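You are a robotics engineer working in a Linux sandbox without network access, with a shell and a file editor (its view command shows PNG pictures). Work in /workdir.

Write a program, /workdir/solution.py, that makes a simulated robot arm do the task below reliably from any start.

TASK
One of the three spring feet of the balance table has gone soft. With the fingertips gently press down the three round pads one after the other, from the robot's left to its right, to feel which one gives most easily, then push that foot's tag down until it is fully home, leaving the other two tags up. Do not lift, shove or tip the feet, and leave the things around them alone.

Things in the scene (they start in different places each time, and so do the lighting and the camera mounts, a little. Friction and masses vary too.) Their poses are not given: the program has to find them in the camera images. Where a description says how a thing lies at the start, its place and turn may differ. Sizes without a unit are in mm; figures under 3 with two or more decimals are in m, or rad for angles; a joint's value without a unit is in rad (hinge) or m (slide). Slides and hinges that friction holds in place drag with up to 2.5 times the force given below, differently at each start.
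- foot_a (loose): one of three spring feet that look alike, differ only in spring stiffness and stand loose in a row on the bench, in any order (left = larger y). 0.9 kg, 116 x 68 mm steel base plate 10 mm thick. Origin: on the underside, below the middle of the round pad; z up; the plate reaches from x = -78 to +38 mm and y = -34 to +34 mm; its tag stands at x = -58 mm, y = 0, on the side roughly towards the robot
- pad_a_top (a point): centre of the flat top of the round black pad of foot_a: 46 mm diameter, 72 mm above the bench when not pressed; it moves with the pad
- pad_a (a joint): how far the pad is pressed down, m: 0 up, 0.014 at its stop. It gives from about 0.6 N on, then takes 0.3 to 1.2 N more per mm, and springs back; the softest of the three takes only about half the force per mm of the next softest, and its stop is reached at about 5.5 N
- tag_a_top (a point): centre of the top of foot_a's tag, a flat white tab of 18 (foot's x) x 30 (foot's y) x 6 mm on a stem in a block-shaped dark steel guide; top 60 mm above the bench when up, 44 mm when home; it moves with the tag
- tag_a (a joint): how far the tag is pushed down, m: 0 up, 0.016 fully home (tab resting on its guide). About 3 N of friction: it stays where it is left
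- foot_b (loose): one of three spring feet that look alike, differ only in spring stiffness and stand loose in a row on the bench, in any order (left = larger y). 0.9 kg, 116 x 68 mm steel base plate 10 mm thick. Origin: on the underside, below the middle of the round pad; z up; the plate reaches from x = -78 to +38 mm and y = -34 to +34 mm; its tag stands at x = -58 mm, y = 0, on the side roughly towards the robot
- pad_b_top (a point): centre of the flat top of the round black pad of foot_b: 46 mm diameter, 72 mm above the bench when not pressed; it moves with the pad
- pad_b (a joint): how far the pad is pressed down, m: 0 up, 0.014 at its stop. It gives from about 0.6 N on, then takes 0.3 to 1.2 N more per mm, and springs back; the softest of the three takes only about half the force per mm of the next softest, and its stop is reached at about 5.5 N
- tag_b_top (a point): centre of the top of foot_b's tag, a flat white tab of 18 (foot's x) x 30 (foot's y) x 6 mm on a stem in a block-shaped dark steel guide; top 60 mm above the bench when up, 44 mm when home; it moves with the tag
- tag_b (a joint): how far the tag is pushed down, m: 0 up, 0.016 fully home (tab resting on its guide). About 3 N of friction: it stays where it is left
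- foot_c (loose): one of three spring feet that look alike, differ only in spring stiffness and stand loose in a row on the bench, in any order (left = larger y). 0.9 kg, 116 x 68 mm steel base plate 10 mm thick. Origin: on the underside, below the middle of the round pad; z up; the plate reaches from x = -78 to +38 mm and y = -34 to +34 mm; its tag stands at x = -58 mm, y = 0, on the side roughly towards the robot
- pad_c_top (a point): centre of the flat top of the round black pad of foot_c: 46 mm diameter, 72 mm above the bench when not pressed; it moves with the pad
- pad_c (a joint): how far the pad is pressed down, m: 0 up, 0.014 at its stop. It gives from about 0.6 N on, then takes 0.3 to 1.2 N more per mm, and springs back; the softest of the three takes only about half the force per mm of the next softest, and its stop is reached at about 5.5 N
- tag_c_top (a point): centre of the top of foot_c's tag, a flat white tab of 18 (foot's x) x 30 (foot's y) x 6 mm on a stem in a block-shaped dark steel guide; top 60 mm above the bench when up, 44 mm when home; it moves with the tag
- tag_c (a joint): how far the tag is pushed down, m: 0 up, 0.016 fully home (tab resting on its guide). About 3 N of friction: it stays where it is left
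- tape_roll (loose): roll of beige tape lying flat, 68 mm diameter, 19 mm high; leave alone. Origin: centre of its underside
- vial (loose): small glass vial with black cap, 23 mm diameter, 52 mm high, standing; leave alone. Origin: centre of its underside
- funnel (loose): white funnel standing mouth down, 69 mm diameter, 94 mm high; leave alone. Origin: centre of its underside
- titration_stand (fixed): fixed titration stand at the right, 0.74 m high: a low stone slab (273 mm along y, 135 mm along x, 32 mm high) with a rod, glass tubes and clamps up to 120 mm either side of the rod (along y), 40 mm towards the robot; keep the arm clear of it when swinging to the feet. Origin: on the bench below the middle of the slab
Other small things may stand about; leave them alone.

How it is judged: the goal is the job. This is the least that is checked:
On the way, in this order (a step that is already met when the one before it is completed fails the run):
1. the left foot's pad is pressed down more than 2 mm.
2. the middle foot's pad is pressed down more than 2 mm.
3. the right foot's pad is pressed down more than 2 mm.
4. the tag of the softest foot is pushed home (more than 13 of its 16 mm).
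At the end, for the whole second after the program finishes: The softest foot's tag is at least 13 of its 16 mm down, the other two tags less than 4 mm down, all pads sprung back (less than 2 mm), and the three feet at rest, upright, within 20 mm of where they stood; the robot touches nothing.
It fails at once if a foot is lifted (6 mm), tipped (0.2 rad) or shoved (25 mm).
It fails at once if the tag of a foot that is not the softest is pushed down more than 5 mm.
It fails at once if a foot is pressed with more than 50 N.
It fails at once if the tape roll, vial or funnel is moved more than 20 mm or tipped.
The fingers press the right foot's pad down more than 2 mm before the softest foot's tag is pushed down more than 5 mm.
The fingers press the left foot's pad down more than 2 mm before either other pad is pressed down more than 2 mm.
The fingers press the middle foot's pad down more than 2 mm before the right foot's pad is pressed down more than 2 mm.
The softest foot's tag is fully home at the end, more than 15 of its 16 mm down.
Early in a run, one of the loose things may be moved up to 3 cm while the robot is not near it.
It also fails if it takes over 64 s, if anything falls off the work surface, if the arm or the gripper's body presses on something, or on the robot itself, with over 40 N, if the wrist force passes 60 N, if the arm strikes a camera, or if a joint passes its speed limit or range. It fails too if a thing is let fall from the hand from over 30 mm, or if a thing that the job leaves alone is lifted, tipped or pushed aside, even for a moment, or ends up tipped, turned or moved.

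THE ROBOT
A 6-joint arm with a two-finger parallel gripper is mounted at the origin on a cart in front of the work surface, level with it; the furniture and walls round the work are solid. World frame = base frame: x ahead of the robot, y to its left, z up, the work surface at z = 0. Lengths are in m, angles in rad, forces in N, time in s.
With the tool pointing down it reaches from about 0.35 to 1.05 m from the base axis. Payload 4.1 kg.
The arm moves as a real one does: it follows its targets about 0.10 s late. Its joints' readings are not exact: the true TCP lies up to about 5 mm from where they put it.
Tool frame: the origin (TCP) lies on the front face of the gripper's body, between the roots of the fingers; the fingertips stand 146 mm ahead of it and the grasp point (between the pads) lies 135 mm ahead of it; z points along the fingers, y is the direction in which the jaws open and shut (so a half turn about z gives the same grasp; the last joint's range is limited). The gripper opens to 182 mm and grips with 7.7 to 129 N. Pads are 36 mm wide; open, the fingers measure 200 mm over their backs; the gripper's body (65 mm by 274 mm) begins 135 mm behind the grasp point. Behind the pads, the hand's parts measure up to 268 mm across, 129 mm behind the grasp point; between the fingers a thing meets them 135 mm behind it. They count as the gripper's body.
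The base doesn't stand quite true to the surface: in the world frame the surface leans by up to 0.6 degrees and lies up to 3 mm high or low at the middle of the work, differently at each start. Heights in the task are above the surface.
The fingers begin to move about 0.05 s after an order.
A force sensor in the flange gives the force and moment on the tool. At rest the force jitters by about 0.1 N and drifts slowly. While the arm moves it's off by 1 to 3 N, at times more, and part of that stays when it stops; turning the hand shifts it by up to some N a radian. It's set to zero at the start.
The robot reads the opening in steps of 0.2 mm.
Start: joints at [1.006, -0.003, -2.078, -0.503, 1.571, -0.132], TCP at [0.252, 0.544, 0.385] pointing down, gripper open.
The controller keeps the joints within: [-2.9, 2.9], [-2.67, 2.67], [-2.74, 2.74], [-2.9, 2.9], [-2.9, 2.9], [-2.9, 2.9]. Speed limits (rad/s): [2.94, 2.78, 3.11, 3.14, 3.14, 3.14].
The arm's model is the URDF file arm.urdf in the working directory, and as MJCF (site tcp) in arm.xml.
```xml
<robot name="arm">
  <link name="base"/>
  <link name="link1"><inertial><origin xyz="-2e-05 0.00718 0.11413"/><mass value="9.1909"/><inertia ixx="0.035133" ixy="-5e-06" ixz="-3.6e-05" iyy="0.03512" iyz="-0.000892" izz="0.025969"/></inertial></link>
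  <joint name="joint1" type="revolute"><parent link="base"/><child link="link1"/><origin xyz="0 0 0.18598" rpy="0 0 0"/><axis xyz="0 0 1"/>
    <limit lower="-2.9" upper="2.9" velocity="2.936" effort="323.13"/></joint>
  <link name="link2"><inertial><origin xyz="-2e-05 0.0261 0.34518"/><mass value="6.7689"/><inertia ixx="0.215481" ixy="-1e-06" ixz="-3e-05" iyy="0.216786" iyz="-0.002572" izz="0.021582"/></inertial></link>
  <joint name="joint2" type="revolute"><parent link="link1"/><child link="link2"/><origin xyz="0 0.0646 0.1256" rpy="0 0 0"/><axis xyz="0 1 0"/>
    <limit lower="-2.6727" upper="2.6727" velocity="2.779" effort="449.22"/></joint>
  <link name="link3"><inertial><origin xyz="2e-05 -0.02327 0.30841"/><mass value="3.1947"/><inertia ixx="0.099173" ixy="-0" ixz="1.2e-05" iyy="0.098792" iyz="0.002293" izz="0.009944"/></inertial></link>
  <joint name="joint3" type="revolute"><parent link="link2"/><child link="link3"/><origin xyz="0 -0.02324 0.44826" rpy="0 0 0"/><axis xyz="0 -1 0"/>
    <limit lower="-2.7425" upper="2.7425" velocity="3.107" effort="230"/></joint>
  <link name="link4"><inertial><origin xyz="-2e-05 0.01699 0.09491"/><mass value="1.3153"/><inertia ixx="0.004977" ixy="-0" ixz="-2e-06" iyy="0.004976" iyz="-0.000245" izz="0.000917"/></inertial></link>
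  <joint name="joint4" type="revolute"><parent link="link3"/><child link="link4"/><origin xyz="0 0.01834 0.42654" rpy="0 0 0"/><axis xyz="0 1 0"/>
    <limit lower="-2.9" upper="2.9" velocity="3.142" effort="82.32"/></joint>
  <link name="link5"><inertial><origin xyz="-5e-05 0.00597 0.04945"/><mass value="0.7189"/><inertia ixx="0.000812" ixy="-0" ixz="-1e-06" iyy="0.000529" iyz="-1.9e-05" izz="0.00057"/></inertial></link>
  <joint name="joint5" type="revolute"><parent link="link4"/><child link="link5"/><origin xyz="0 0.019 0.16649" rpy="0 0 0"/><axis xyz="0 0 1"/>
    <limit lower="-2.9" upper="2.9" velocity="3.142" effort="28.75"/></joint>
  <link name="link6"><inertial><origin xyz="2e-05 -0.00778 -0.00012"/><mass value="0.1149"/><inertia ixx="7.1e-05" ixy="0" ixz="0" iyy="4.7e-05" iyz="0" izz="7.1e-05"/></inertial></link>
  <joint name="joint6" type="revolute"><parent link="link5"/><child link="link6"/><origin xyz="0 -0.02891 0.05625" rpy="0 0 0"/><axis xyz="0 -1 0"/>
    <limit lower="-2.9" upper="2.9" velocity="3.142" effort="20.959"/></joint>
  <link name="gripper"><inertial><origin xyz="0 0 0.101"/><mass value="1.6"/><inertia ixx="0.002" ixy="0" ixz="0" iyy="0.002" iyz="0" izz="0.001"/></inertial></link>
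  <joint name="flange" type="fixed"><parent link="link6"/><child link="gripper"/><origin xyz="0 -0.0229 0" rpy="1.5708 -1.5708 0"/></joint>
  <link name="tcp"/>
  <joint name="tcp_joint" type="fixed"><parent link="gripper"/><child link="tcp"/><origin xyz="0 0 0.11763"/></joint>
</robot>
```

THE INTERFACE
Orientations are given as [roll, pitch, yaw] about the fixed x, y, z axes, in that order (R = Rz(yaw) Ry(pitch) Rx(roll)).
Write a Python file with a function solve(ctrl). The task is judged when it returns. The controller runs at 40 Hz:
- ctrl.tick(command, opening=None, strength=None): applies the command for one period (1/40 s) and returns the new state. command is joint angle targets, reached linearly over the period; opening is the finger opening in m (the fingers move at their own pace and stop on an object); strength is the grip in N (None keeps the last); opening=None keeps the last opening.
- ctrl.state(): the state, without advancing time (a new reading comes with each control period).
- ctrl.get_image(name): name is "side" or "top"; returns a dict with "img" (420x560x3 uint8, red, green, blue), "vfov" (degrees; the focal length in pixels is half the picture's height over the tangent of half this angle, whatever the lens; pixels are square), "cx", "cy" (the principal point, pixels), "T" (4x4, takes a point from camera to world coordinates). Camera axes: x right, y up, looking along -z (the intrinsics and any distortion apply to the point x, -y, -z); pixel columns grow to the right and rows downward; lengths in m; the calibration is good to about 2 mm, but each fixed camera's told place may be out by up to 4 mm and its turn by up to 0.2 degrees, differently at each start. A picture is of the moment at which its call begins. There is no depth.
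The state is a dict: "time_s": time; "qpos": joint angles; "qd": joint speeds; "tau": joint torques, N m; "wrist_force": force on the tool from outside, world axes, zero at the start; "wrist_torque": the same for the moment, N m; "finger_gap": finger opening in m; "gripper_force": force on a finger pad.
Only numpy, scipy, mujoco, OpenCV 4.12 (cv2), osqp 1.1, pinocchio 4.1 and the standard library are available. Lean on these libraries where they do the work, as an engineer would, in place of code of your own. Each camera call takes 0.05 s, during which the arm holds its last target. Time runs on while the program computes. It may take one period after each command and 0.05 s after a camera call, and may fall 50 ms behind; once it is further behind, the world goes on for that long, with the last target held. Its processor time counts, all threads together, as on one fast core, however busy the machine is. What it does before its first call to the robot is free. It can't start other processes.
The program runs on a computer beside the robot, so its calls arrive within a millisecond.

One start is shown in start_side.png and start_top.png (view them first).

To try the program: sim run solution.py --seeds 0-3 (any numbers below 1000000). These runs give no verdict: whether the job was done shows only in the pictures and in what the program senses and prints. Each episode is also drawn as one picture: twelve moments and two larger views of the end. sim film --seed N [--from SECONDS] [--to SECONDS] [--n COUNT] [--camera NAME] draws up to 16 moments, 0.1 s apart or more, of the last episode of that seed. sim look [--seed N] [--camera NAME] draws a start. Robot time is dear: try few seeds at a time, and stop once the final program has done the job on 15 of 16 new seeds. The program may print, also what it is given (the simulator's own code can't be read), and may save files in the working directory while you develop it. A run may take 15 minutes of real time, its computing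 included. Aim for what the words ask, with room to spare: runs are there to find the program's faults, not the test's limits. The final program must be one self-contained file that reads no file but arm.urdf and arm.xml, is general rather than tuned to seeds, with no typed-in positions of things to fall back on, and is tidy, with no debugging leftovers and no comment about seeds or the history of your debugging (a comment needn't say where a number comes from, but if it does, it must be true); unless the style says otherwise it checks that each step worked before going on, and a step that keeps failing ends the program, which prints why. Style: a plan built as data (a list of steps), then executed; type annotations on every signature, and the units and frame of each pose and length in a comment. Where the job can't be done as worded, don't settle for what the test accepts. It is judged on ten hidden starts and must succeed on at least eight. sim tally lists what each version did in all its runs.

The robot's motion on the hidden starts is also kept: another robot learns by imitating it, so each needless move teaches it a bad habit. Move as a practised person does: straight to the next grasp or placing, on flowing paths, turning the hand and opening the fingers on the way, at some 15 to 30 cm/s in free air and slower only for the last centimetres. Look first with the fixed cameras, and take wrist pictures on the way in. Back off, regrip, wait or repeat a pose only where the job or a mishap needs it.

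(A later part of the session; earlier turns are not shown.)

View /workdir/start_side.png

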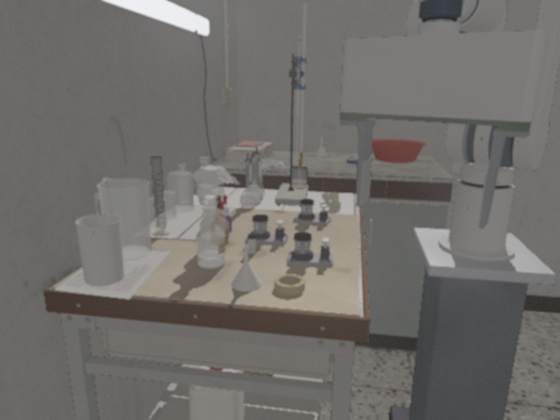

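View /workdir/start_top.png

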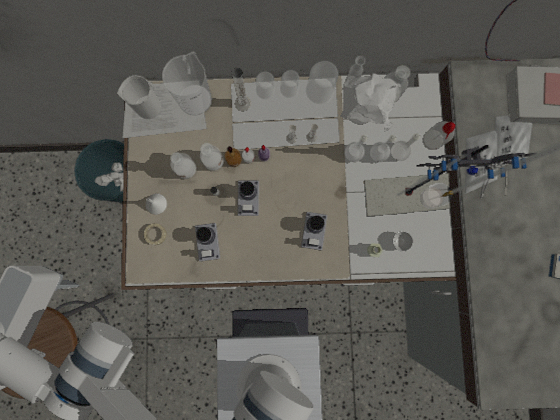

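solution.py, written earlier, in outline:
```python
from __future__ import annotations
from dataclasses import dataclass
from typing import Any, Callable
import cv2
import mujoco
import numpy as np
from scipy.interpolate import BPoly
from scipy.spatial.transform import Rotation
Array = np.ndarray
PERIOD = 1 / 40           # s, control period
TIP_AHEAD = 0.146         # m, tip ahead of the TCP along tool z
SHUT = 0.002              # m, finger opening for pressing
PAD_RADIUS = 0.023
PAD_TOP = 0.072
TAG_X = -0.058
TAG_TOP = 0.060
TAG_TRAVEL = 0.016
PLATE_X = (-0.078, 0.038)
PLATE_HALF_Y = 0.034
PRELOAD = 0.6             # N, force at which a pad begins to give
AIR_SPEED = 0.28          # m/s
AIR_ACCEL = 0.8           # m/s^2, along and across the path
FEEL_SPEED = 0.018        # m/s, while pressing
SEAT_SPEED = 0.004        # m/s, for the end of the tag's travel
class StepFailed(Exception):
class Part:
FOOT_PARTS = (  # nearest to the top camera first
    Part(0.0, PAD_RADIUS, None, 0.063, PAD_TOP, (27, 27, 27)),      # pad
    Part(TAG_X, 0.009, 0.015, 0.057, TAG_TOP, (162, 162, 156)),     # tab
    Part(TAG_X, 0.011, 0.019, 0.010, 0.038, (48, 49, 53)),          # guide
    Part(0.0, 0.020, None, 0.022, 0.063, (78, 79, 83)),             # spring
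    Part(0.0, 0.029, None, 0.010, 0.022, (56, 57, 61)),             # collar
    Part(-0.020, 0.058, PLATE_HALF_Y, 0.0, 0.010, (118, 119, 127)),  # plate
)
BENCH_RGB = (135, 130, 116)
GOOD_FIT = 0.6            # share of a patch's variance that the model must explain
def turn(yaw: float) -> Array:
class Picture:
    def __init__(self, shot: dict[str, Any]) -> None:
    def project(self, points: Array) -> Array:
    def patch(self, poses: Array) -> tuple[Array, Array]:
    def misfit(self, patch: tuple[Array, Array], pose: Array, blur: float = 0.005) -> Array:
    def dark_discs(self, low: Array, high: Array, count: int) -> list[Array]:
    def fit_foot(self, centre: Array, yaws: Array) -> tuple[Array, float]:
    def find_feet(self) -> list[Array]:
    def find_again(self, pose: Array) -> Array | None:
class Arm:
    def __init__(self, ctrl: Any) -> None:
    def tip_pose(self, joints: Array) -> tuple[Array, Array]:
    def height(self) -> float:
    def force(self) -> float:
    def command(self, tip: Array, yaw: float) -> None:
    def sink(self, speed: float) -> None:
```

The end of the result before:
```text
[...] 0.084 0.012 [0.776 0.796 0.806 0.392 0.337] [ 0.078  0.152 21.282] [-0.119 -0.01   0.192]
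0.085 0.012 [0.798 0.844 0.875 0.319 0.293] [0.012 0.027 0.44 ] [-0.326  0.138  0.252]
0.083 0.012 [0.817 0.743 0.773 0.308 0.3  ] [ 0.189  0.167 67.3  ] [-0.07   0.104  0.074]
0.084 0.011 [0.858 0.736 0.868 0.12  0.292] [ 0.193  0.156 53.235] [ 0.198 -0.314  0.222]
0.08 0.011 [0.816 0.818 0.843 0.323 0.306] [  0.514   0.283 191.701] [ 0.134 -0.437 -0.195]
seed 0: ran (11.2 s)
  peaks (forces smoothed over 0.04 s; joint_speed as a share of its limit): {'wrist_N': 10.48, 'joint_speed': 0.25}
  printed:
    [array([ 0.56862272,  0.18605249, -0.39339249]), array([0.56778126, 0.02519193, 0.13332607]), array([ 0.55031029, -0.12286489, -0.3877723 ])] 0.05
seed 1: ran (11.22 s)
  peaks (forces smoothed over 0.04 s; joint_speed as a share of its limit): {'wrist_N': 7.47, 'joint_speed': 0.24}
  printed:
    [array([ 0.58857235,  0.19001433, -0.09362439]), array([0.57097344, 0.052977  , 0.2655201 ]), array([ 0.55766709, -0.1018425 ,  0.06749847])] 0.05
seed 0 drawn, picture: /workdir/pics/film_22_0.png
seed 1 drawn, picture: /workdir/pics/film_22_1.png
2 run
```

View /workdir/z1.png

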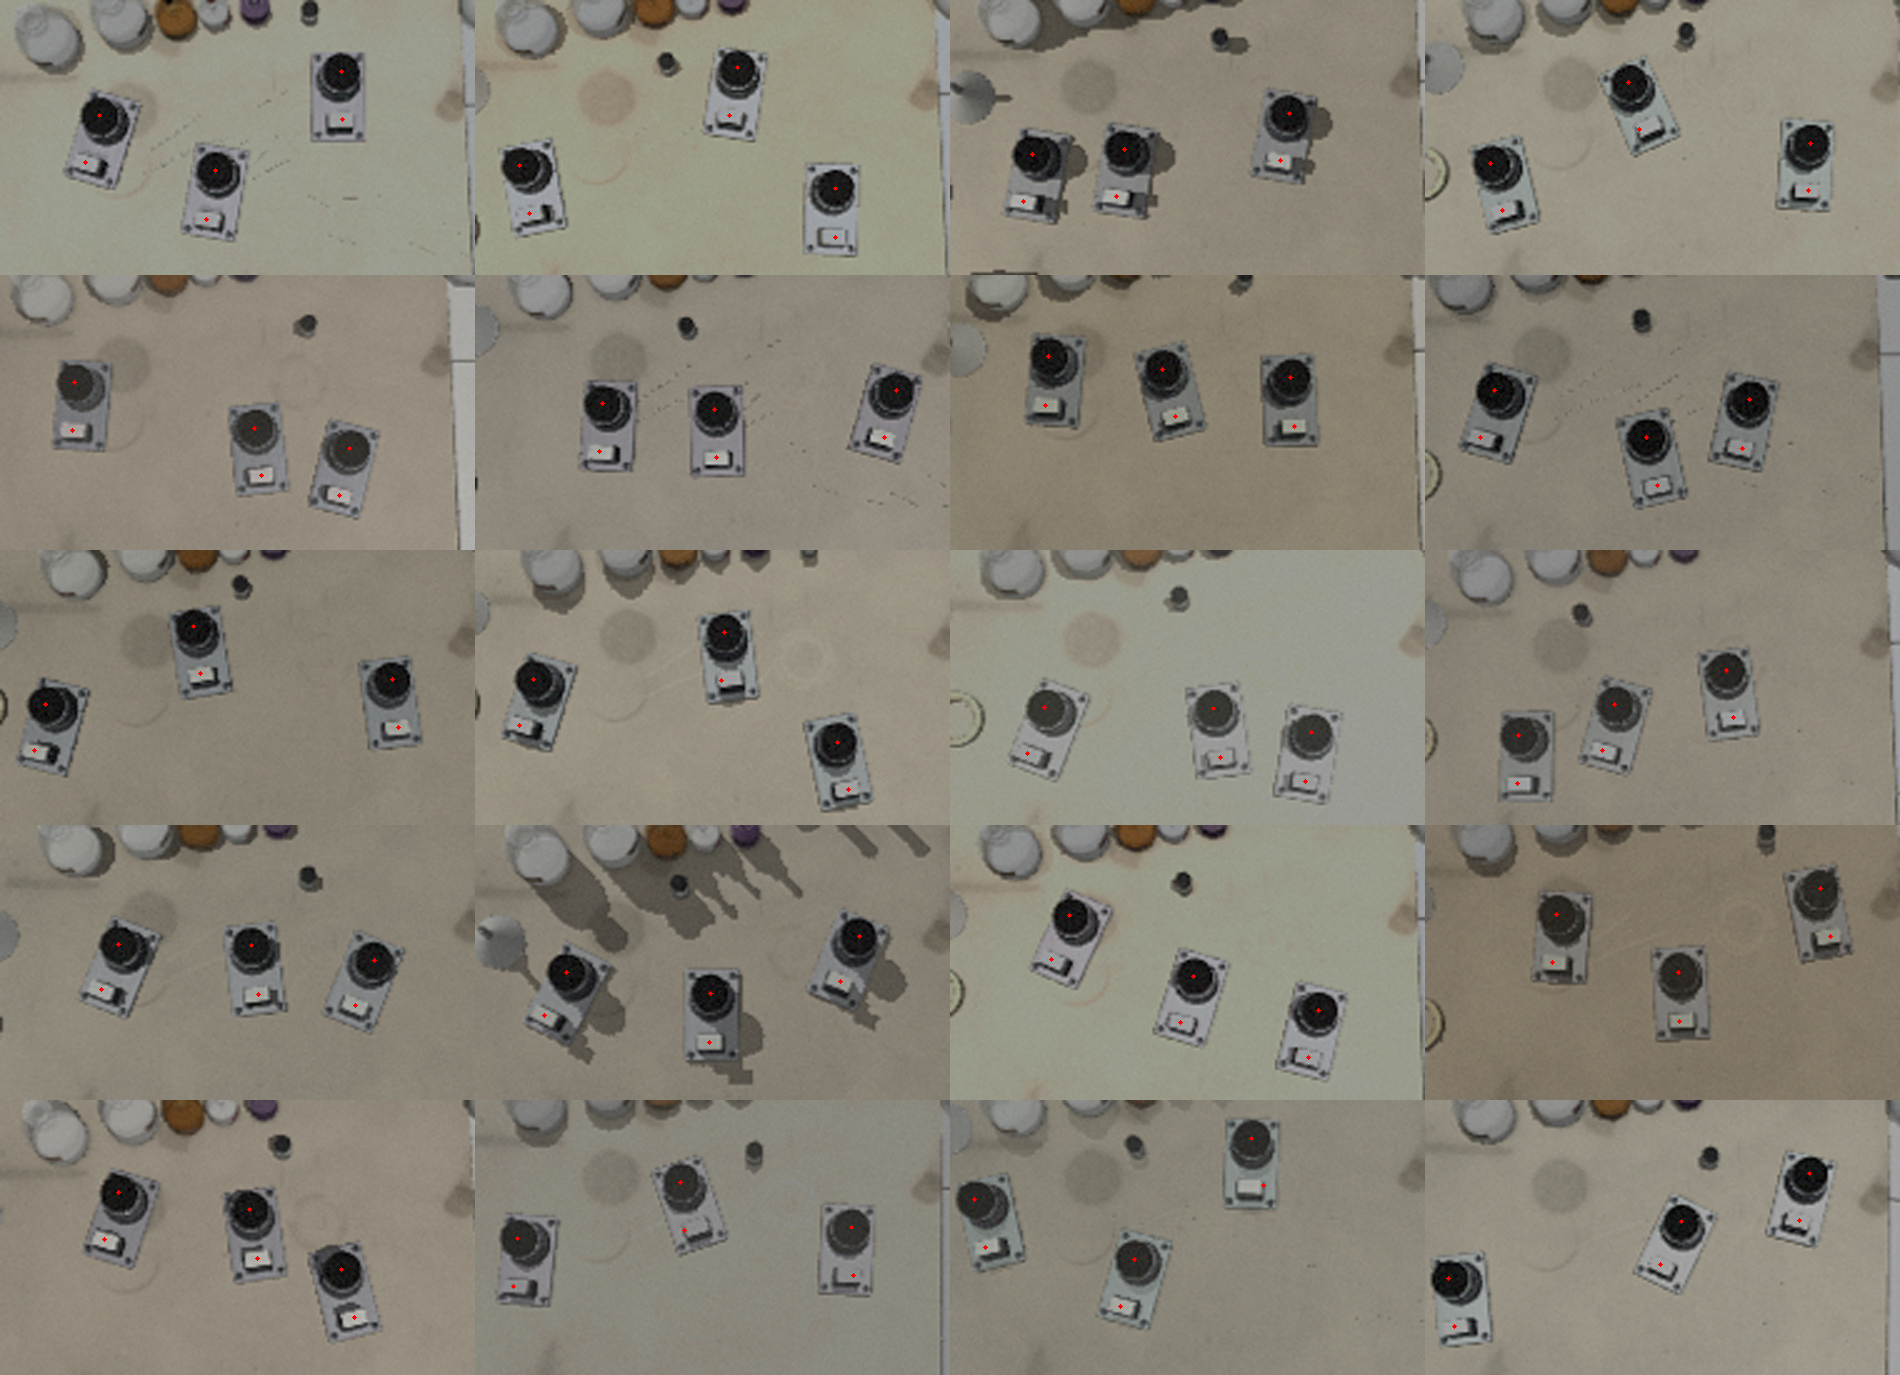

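```bash
cd /workdir; cat > t2.py <<'E'
from solution import *
import pickle,glob
fs=sorted(glob.glob('data/c_*.pkl'));T=[]
for k,i in[(3,1),(9,1),(17,1),(18,2),(18,0),(1,2),(13,0),(16,2)]:
    pic=Picture(pickle.load(open(fs[k],'rb'))['top']);p=pic.find_feet()[i];u,v=pic.project(np.r_[p[:2],0]).astype(int)
    T.append(cv2.resize(pic.rgb[v-20:v+32,u-20:u+20,::-1].astype(np.uint8),None,fx=10,fy=10,interpolation=cv2.INTER_CUBIC))
cv2.imwrite('z1.png',np.vstack([np.hstack(T[:4]),np.hstack(T[4:])]))
np.set_printoptions(precision=2,suppress=True,linewidth=170)
T=[];P=[]
for f in sorted(glob.glob('data/p_*')):
    log,imgs,F=pickle.load(open(f,'rb'));L=np.array(log)
    im=np.full((500,1800,3),255,np.uint8)
    for y in range(-2,12): cv2.line(im,(0,400-y*35),(1800,400-y*35),(220,)*3)
    for t in range(11): cv2.line(im,(t*180,0),(t*180,500),(220,)*3)
    for c,v in(((0,0,255),L[:,5]),((255,0,0),(L[:,2]-.06)*200),((255,200,0),(L[:,1]-.06)*200),((0,160,0),L[:,3])):
        cv2.polylines(im,[np.c_[L[:,0]*180,400-v*35].astype(np.int32)],False,c,1,cv2.LINE_AA)
    P.append(im)
    T.append(np.hstack([a['img'][100:330,110:410,::-1] for a,b in imgs]+[b['img'][80:310,150:400,::-1] for a,b in imgs]))
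    for a,b in imgs: print([None if (g:=Picture(a).find_again(p)) is None else (g-p)*1000 for p in F])
cv2.imwrite('z2.png',np.vstack(P));cv2.imwrite('z3.png',np.vstack(T))
print((L*[1,1000,1000,1,1,1])[85:140])
E
python t2.py
```

View /workdir/z1.png

View /workdir/z2.png

View /workdir/z3.png

```text
[None, array([-0.  , -0.01,  3.31]), array([0.01, 0.02, 1.22])]
[array([-0.05, -0.07, -1.43]), None, array([-0.05,  0.  , -3.39])]
[array([-0.02, -0.08, -0.49]), array([-4.69,  0.25,  7.97]), None]
[None, array([ 0.01, -0.02, -2.38]), array([-0.02, -0.09, -2.49])]
[array([-0.03, -0.09,  0.07]), None, array([-0.01, -0.08, -1.08])]
[array([-0.  , -0.1 , -1.36]), array([-0.03, -0.05, -3.04]), None]
[[  2.2   97.53 116.5    3.31   1.92  -1.53]
 [  2.23  94.39 112.13   4.31   2.3   -0.74]
 [  2.25  91.74 108.05   4.16   1.91  -0.54]
 [  2.27  89.56 104.15   3.91   1.96   0.45]
 [  2.3   87.93 100.51   3.75   2.31  -0.41]
 [  2.33  86.81  97.17   2.71   1.87  -0.42]
 [  2.35  86.    94.25   2.37   2.23  -0.71]
 [  2.38  85.55  91.81   2.18   2.47  -0.6 ]
 [  2.4   85.1   89.87   1.81   2.03  -0.23]
 [  2.42  84.65  88.42   1.97   1.85  -1.07]
 [  2.45  84.2   87.43   1.63   2.13  -0.6 ]
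 [  2.48  83.75  86.83   1.88   1.85  -0.62]
 [  2.5   83.3   86.5    1.71   2.35  -0.08]
 [  2.52  82.85  86.34   1.7    2.45   0.22]
 [  2.55  82.4   86.22   1.64   2.34   0.23]
 [  2.58  81.95  86.06   1.84   2.53   0.48]
 [  2.6   81.5   85.83   1.67   2.31   0.26]
 [  2.62  81.05  85.49   1.69   2.6    0.58]
 [  2.65  80.6   85.03   1.76   2.55   0.98]
 [  2.67  80.15  84.47   2.11   2.14   0.68]
 [  2.7   79.7   83.84   1.67   2.17   0.84]
 [  2.73  79.25  83.15   1.79   1.68   0.22]
 [  2.75  78.8   82.43   2.01   2.05   0.65]
 [  2.77  78.35  81.7    1.45   2.21   0.69]
 [  2.8   77.9   80.98   1.71   2.29   0.59]
 [  2.83  77.45  80.29   1.96   2.26   0.4 ]
 [  2.85  77.    79.62   2.16   2.23   0.56]
 [  2.88  76.55  78.98   1.82   2.61   0.19]
 [  2.9   76.1   78.37   1.54   2.35   0.07]
 [  2.92  75.65  77.8    1.38   2.24   0.47]
 [  2.95  75.2   77.24   1.42   2.17   0.21]
 [  2.98  74.75  76.72   1.14   2.24   0.11]
 [  3.    74.3   76.21   1.1    2.14   0.56]
 [  3.02  73.85  75.72   2.13   1.74   0.68]
 [  3.05  73.4   75.23   1.93   1.99   0.27]
 [  3.08  72.95  74.75   1.67   2.13   0.45]
 [  3.1   72.5   74.29   1.44   2.36   0.54]
 [  3.12  72.05  73.82   1.77   2.17   0.63]
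 [  3.15  71.6   73.36   2.16   2.42   0.58]
 [  3.17  71.15  72.9    2.05   2.21   0.34]
 [  3.2   70.7   72.44   2.34   2.47   0.18]
 [  3.23  70.25  71.98   2.36   2.17   0.17]
 [  3.25  69.8   71.52   2.45   2.6   -0.07]
 [  3.27  69.35  71.06   2.16   2.28   0.12]
 [  3.3   68.9   70.61   1.39   1.85   0.4 ]
 [  3.33  68.45  70.15   1.65   2.39   0.43]
 [  3.35  68.    69.7    1.36   1.59   0.49]
 [  3.38  67.55  69.24   1.5    2.4    0.29]
 [  3.4   67.1   68.79   1.77   2.13   0.9 ]
 [  3.42  66.65  68.33   1.96   2.71   1.12]
 [  3.45  66.2   67.9    1.05   2.66   1.53]
 [  3.48  65.75  67.46   1.6    2.14   1.44]
 [  3.5   65.3   67.01   1.06   2.54   1.21]
 [  3.52  64.85  66.56   0.76   2.21   1.71]
 [  3.55  64.4   66.11   1.19   2.66   1.6 ]]
```

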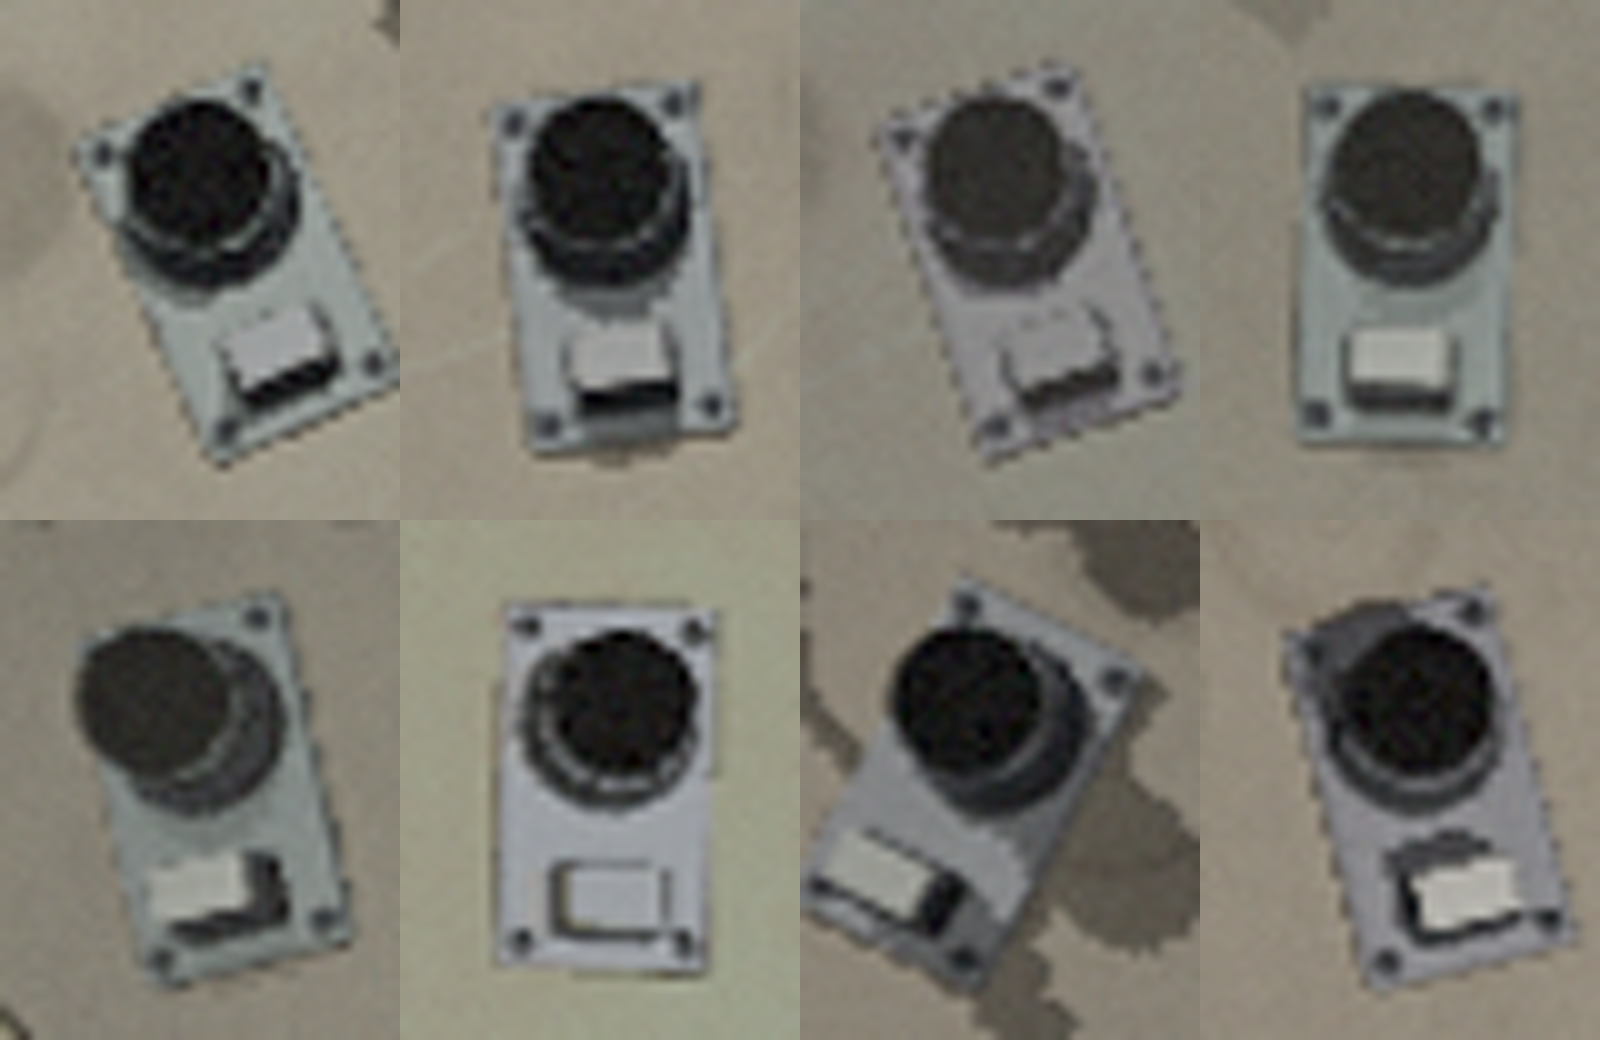

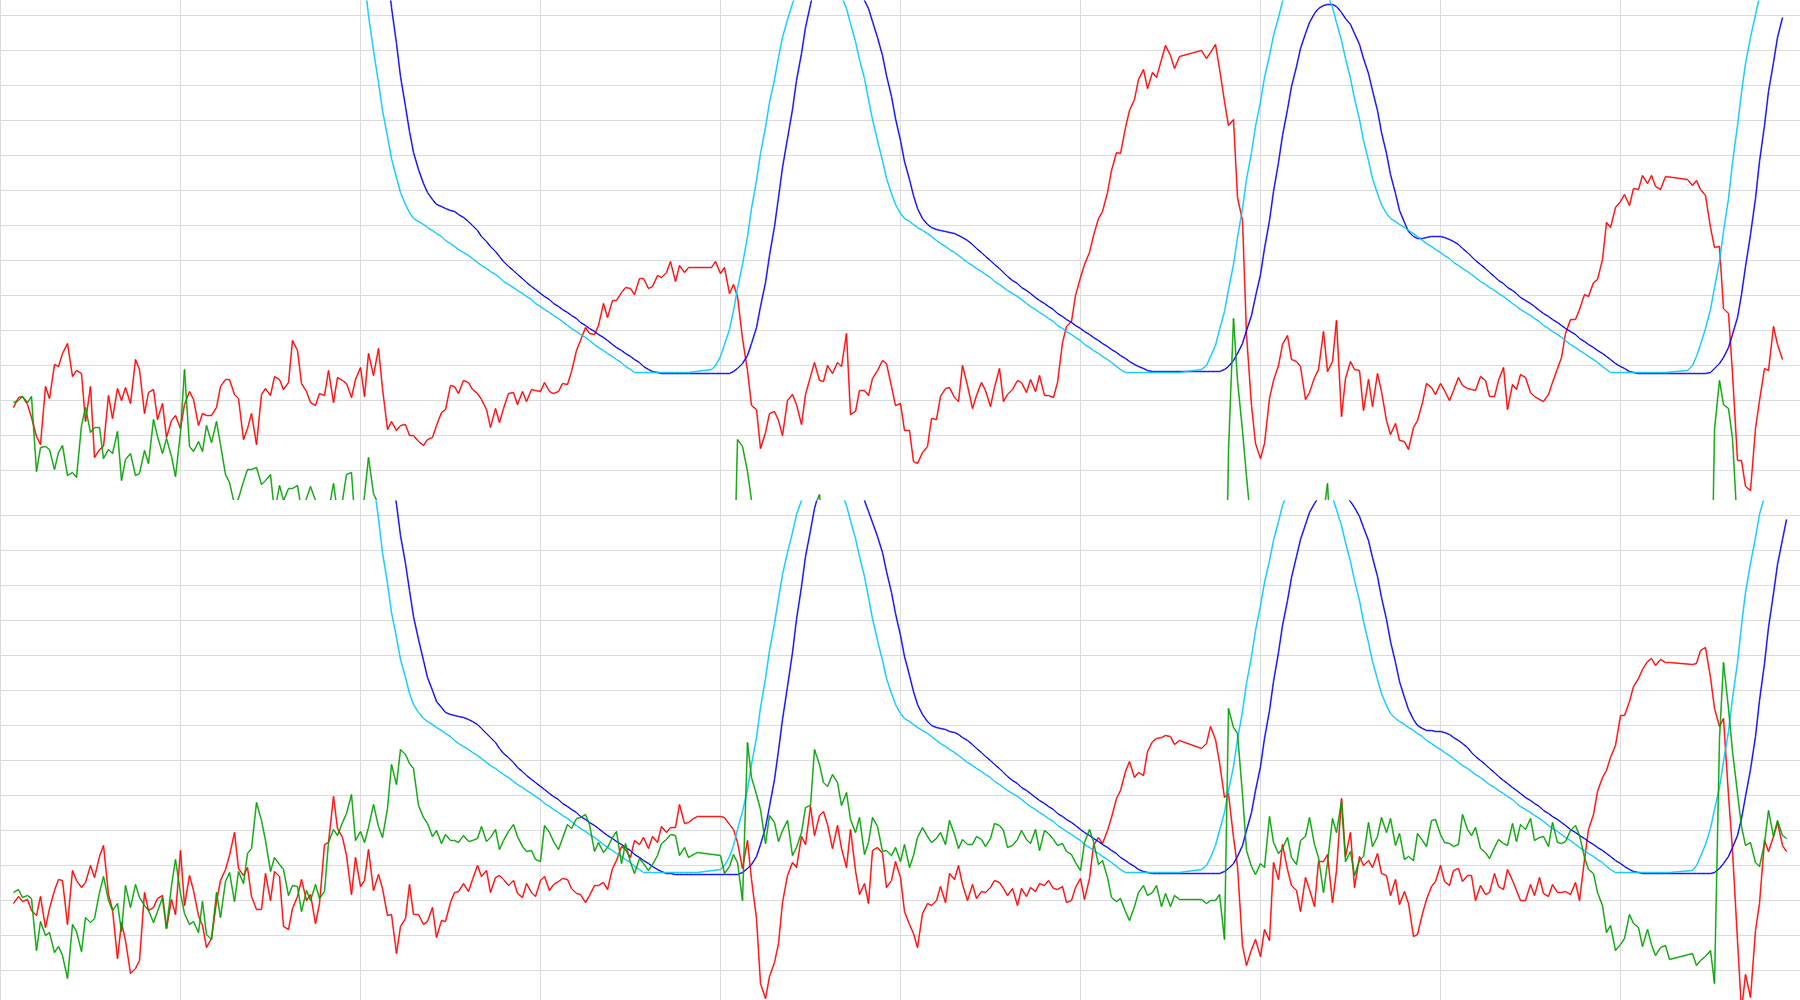

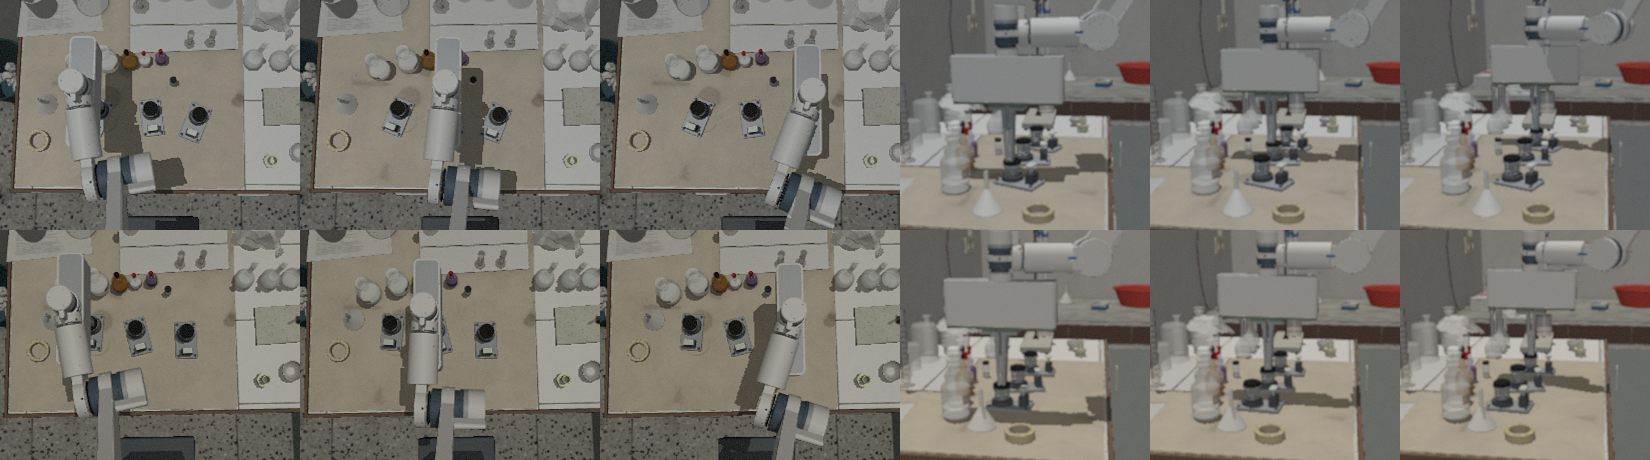

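```bash
cd /workdir; cat > t3.py <<'E'
from solution import *
import pickle,glob
np.set_printoptions(precision=2,suppress=True,linewidth=170)
log,imgs,F=pickle.load(open('data/p_5686.pkl','rb'));L=np.array(log)
print((L*[1,1000,1000,1,1,1])[(L[:,0]>5.7)&(L[:,0]<7.1)])
T=[]
for a,b in imgs:
    T.append(np.vstack([cv2.resize(a['img'][185:250,225:285,::-1],None,fx=8,fy=8,interpolation=cv2.INTER_CUBIC),cv2.resize(b['img'][190:265,245:305,::-1],None,fx=8,fy=8,interpolation=cv2.INTER_CUBIC)]))
cv2.imwrite('z1.png',np.hstack(T))
E
python t3.py
```

View /workdir/z1.png

```text
[[  5.72  73.4   75.16  -3.69  -0.44   0.59]
 [  5.75  72.95  74.69  -3.91  -0.28   0.25]
 [  5.78  72.5   74.23  -4.    -0.22   0.69]
 [  5.8   72.05  73.77  -4.1    0.11   0.12]
 [  5.83  71.6   73.31  -4.02  -0.18   0.14]
 [  5.85  71.15  72.86  -3.99  -0.05   0.07]
 [  5.88  70.7   72.4   -3.9   -0.33   0.51]
 [  5.9   70.25  71.97  -4.36  -0.32   1.64]
 [  5.92  69.8   71.53  -4.39   0.13   2.1 ]
 [  5.95  69.35  71.09  -4.69   0.04   2.24]
 [  5.97  68.9   70.65  -5.41   0.15   3.  ]
 [  6.    68.45  70.22  -5.08   0.64   3.5 ]
 [  6.03  68.    69.78  -5.96   0.77   3.86]
 [  6.05  67.55  69.34  -6.5    0.46   4.21]
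 [  6.08  67.1   68.9   -6.78   0.84   4.7 ]
 [  6.1   66.65  68.46  -6.8    1.33   5.17]
 [  6.12  66.2   68.02  -7.28   0.97   5.39]
 [  6.15  65.75  67.58  -7.29   0.87   5.92]
 [  6.17  65.3   67.14  -7.42   0.77   6.57]
 [  6.2   64.85  66.73  -7.41   0.7    7.07]
 [  6.22  64.4   66.33  -7.89   0.06   7.04]
 [  6.25  63.95  65.93  -8.04   0.37   7.77]
 [  6.28  63.95  65.52  -8.04   0.39   8.26]
 [  6.3   63.95  65.13  -8.09   0.13   8.58]
 [  6.33  63.95  64.74  -7.84   0.03   9.16]
 [  6.35  63.95  64.44  -7.23   0.6    9.43]
 [  6.38  63.95  64.24  -7.04   0.68   8.91]
 [  6.4   63.95  64.13  -7.78   0.33   9.36]
 [  6.42  63.95  64.09  -8.13   0.44   9.22]
 [  6.45  63.95  64.09  -8.43   0.64   9.74]
 [  6.47  63.95  64.09  -8.54   1.06  10.12]
 [  6.5   63.95  64.09  -8.29   0.87   9.85]
 [  6.53  63.95  64.09  -8.59   0.63   9.47]
 [  6.55  63.95  64.09  -8.39   0.5    9.81]
 [  6.67  64.38  64.09  -8.61   0.61   9.98]
 [  6.7   64.95  64.09  -8.56   0.6    9.75]
 [  6.72  66.15  64.09  -8.25   0.41   9.94]
 [  6.75  67.85  64.09  -8.26   0.8   10.17]
 [  6.78  70.03  64.1   -8.29   0.34   9.48]
 [  6.8   72.69  64.31  -8.38   0.55   8.53]
 [  6.83  75.79  64.83  -1.44  -0.09   7.85]
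 [  6.85  79.31  65.64   2.34  -0.42   8.01]
 [  6.88  83.19  66.64   0.56  -0.39   5.78]
 [  6.9   87.35  68.04  -0.87  -0.6    5.14]
 [  6.92  91.45  69.86  -2.18   0.36   1.89]
 [  6.95  95.37  72.12  -3.71   1.46  -0.16]
 [  6.97  99.11  74.79  -4.16   1.52  -1.25]
 [  7.   102.67  77.98  -4.95   2.44  -1.67]
 [  7.03 106.03  81.68  -4.59   1.49  -1.24]
 [  7.05 109.16  85.7   -4.58   1.14   0.03]
 [  7.08 112.04  89.84  -4.33   1.91   0.55]]
```

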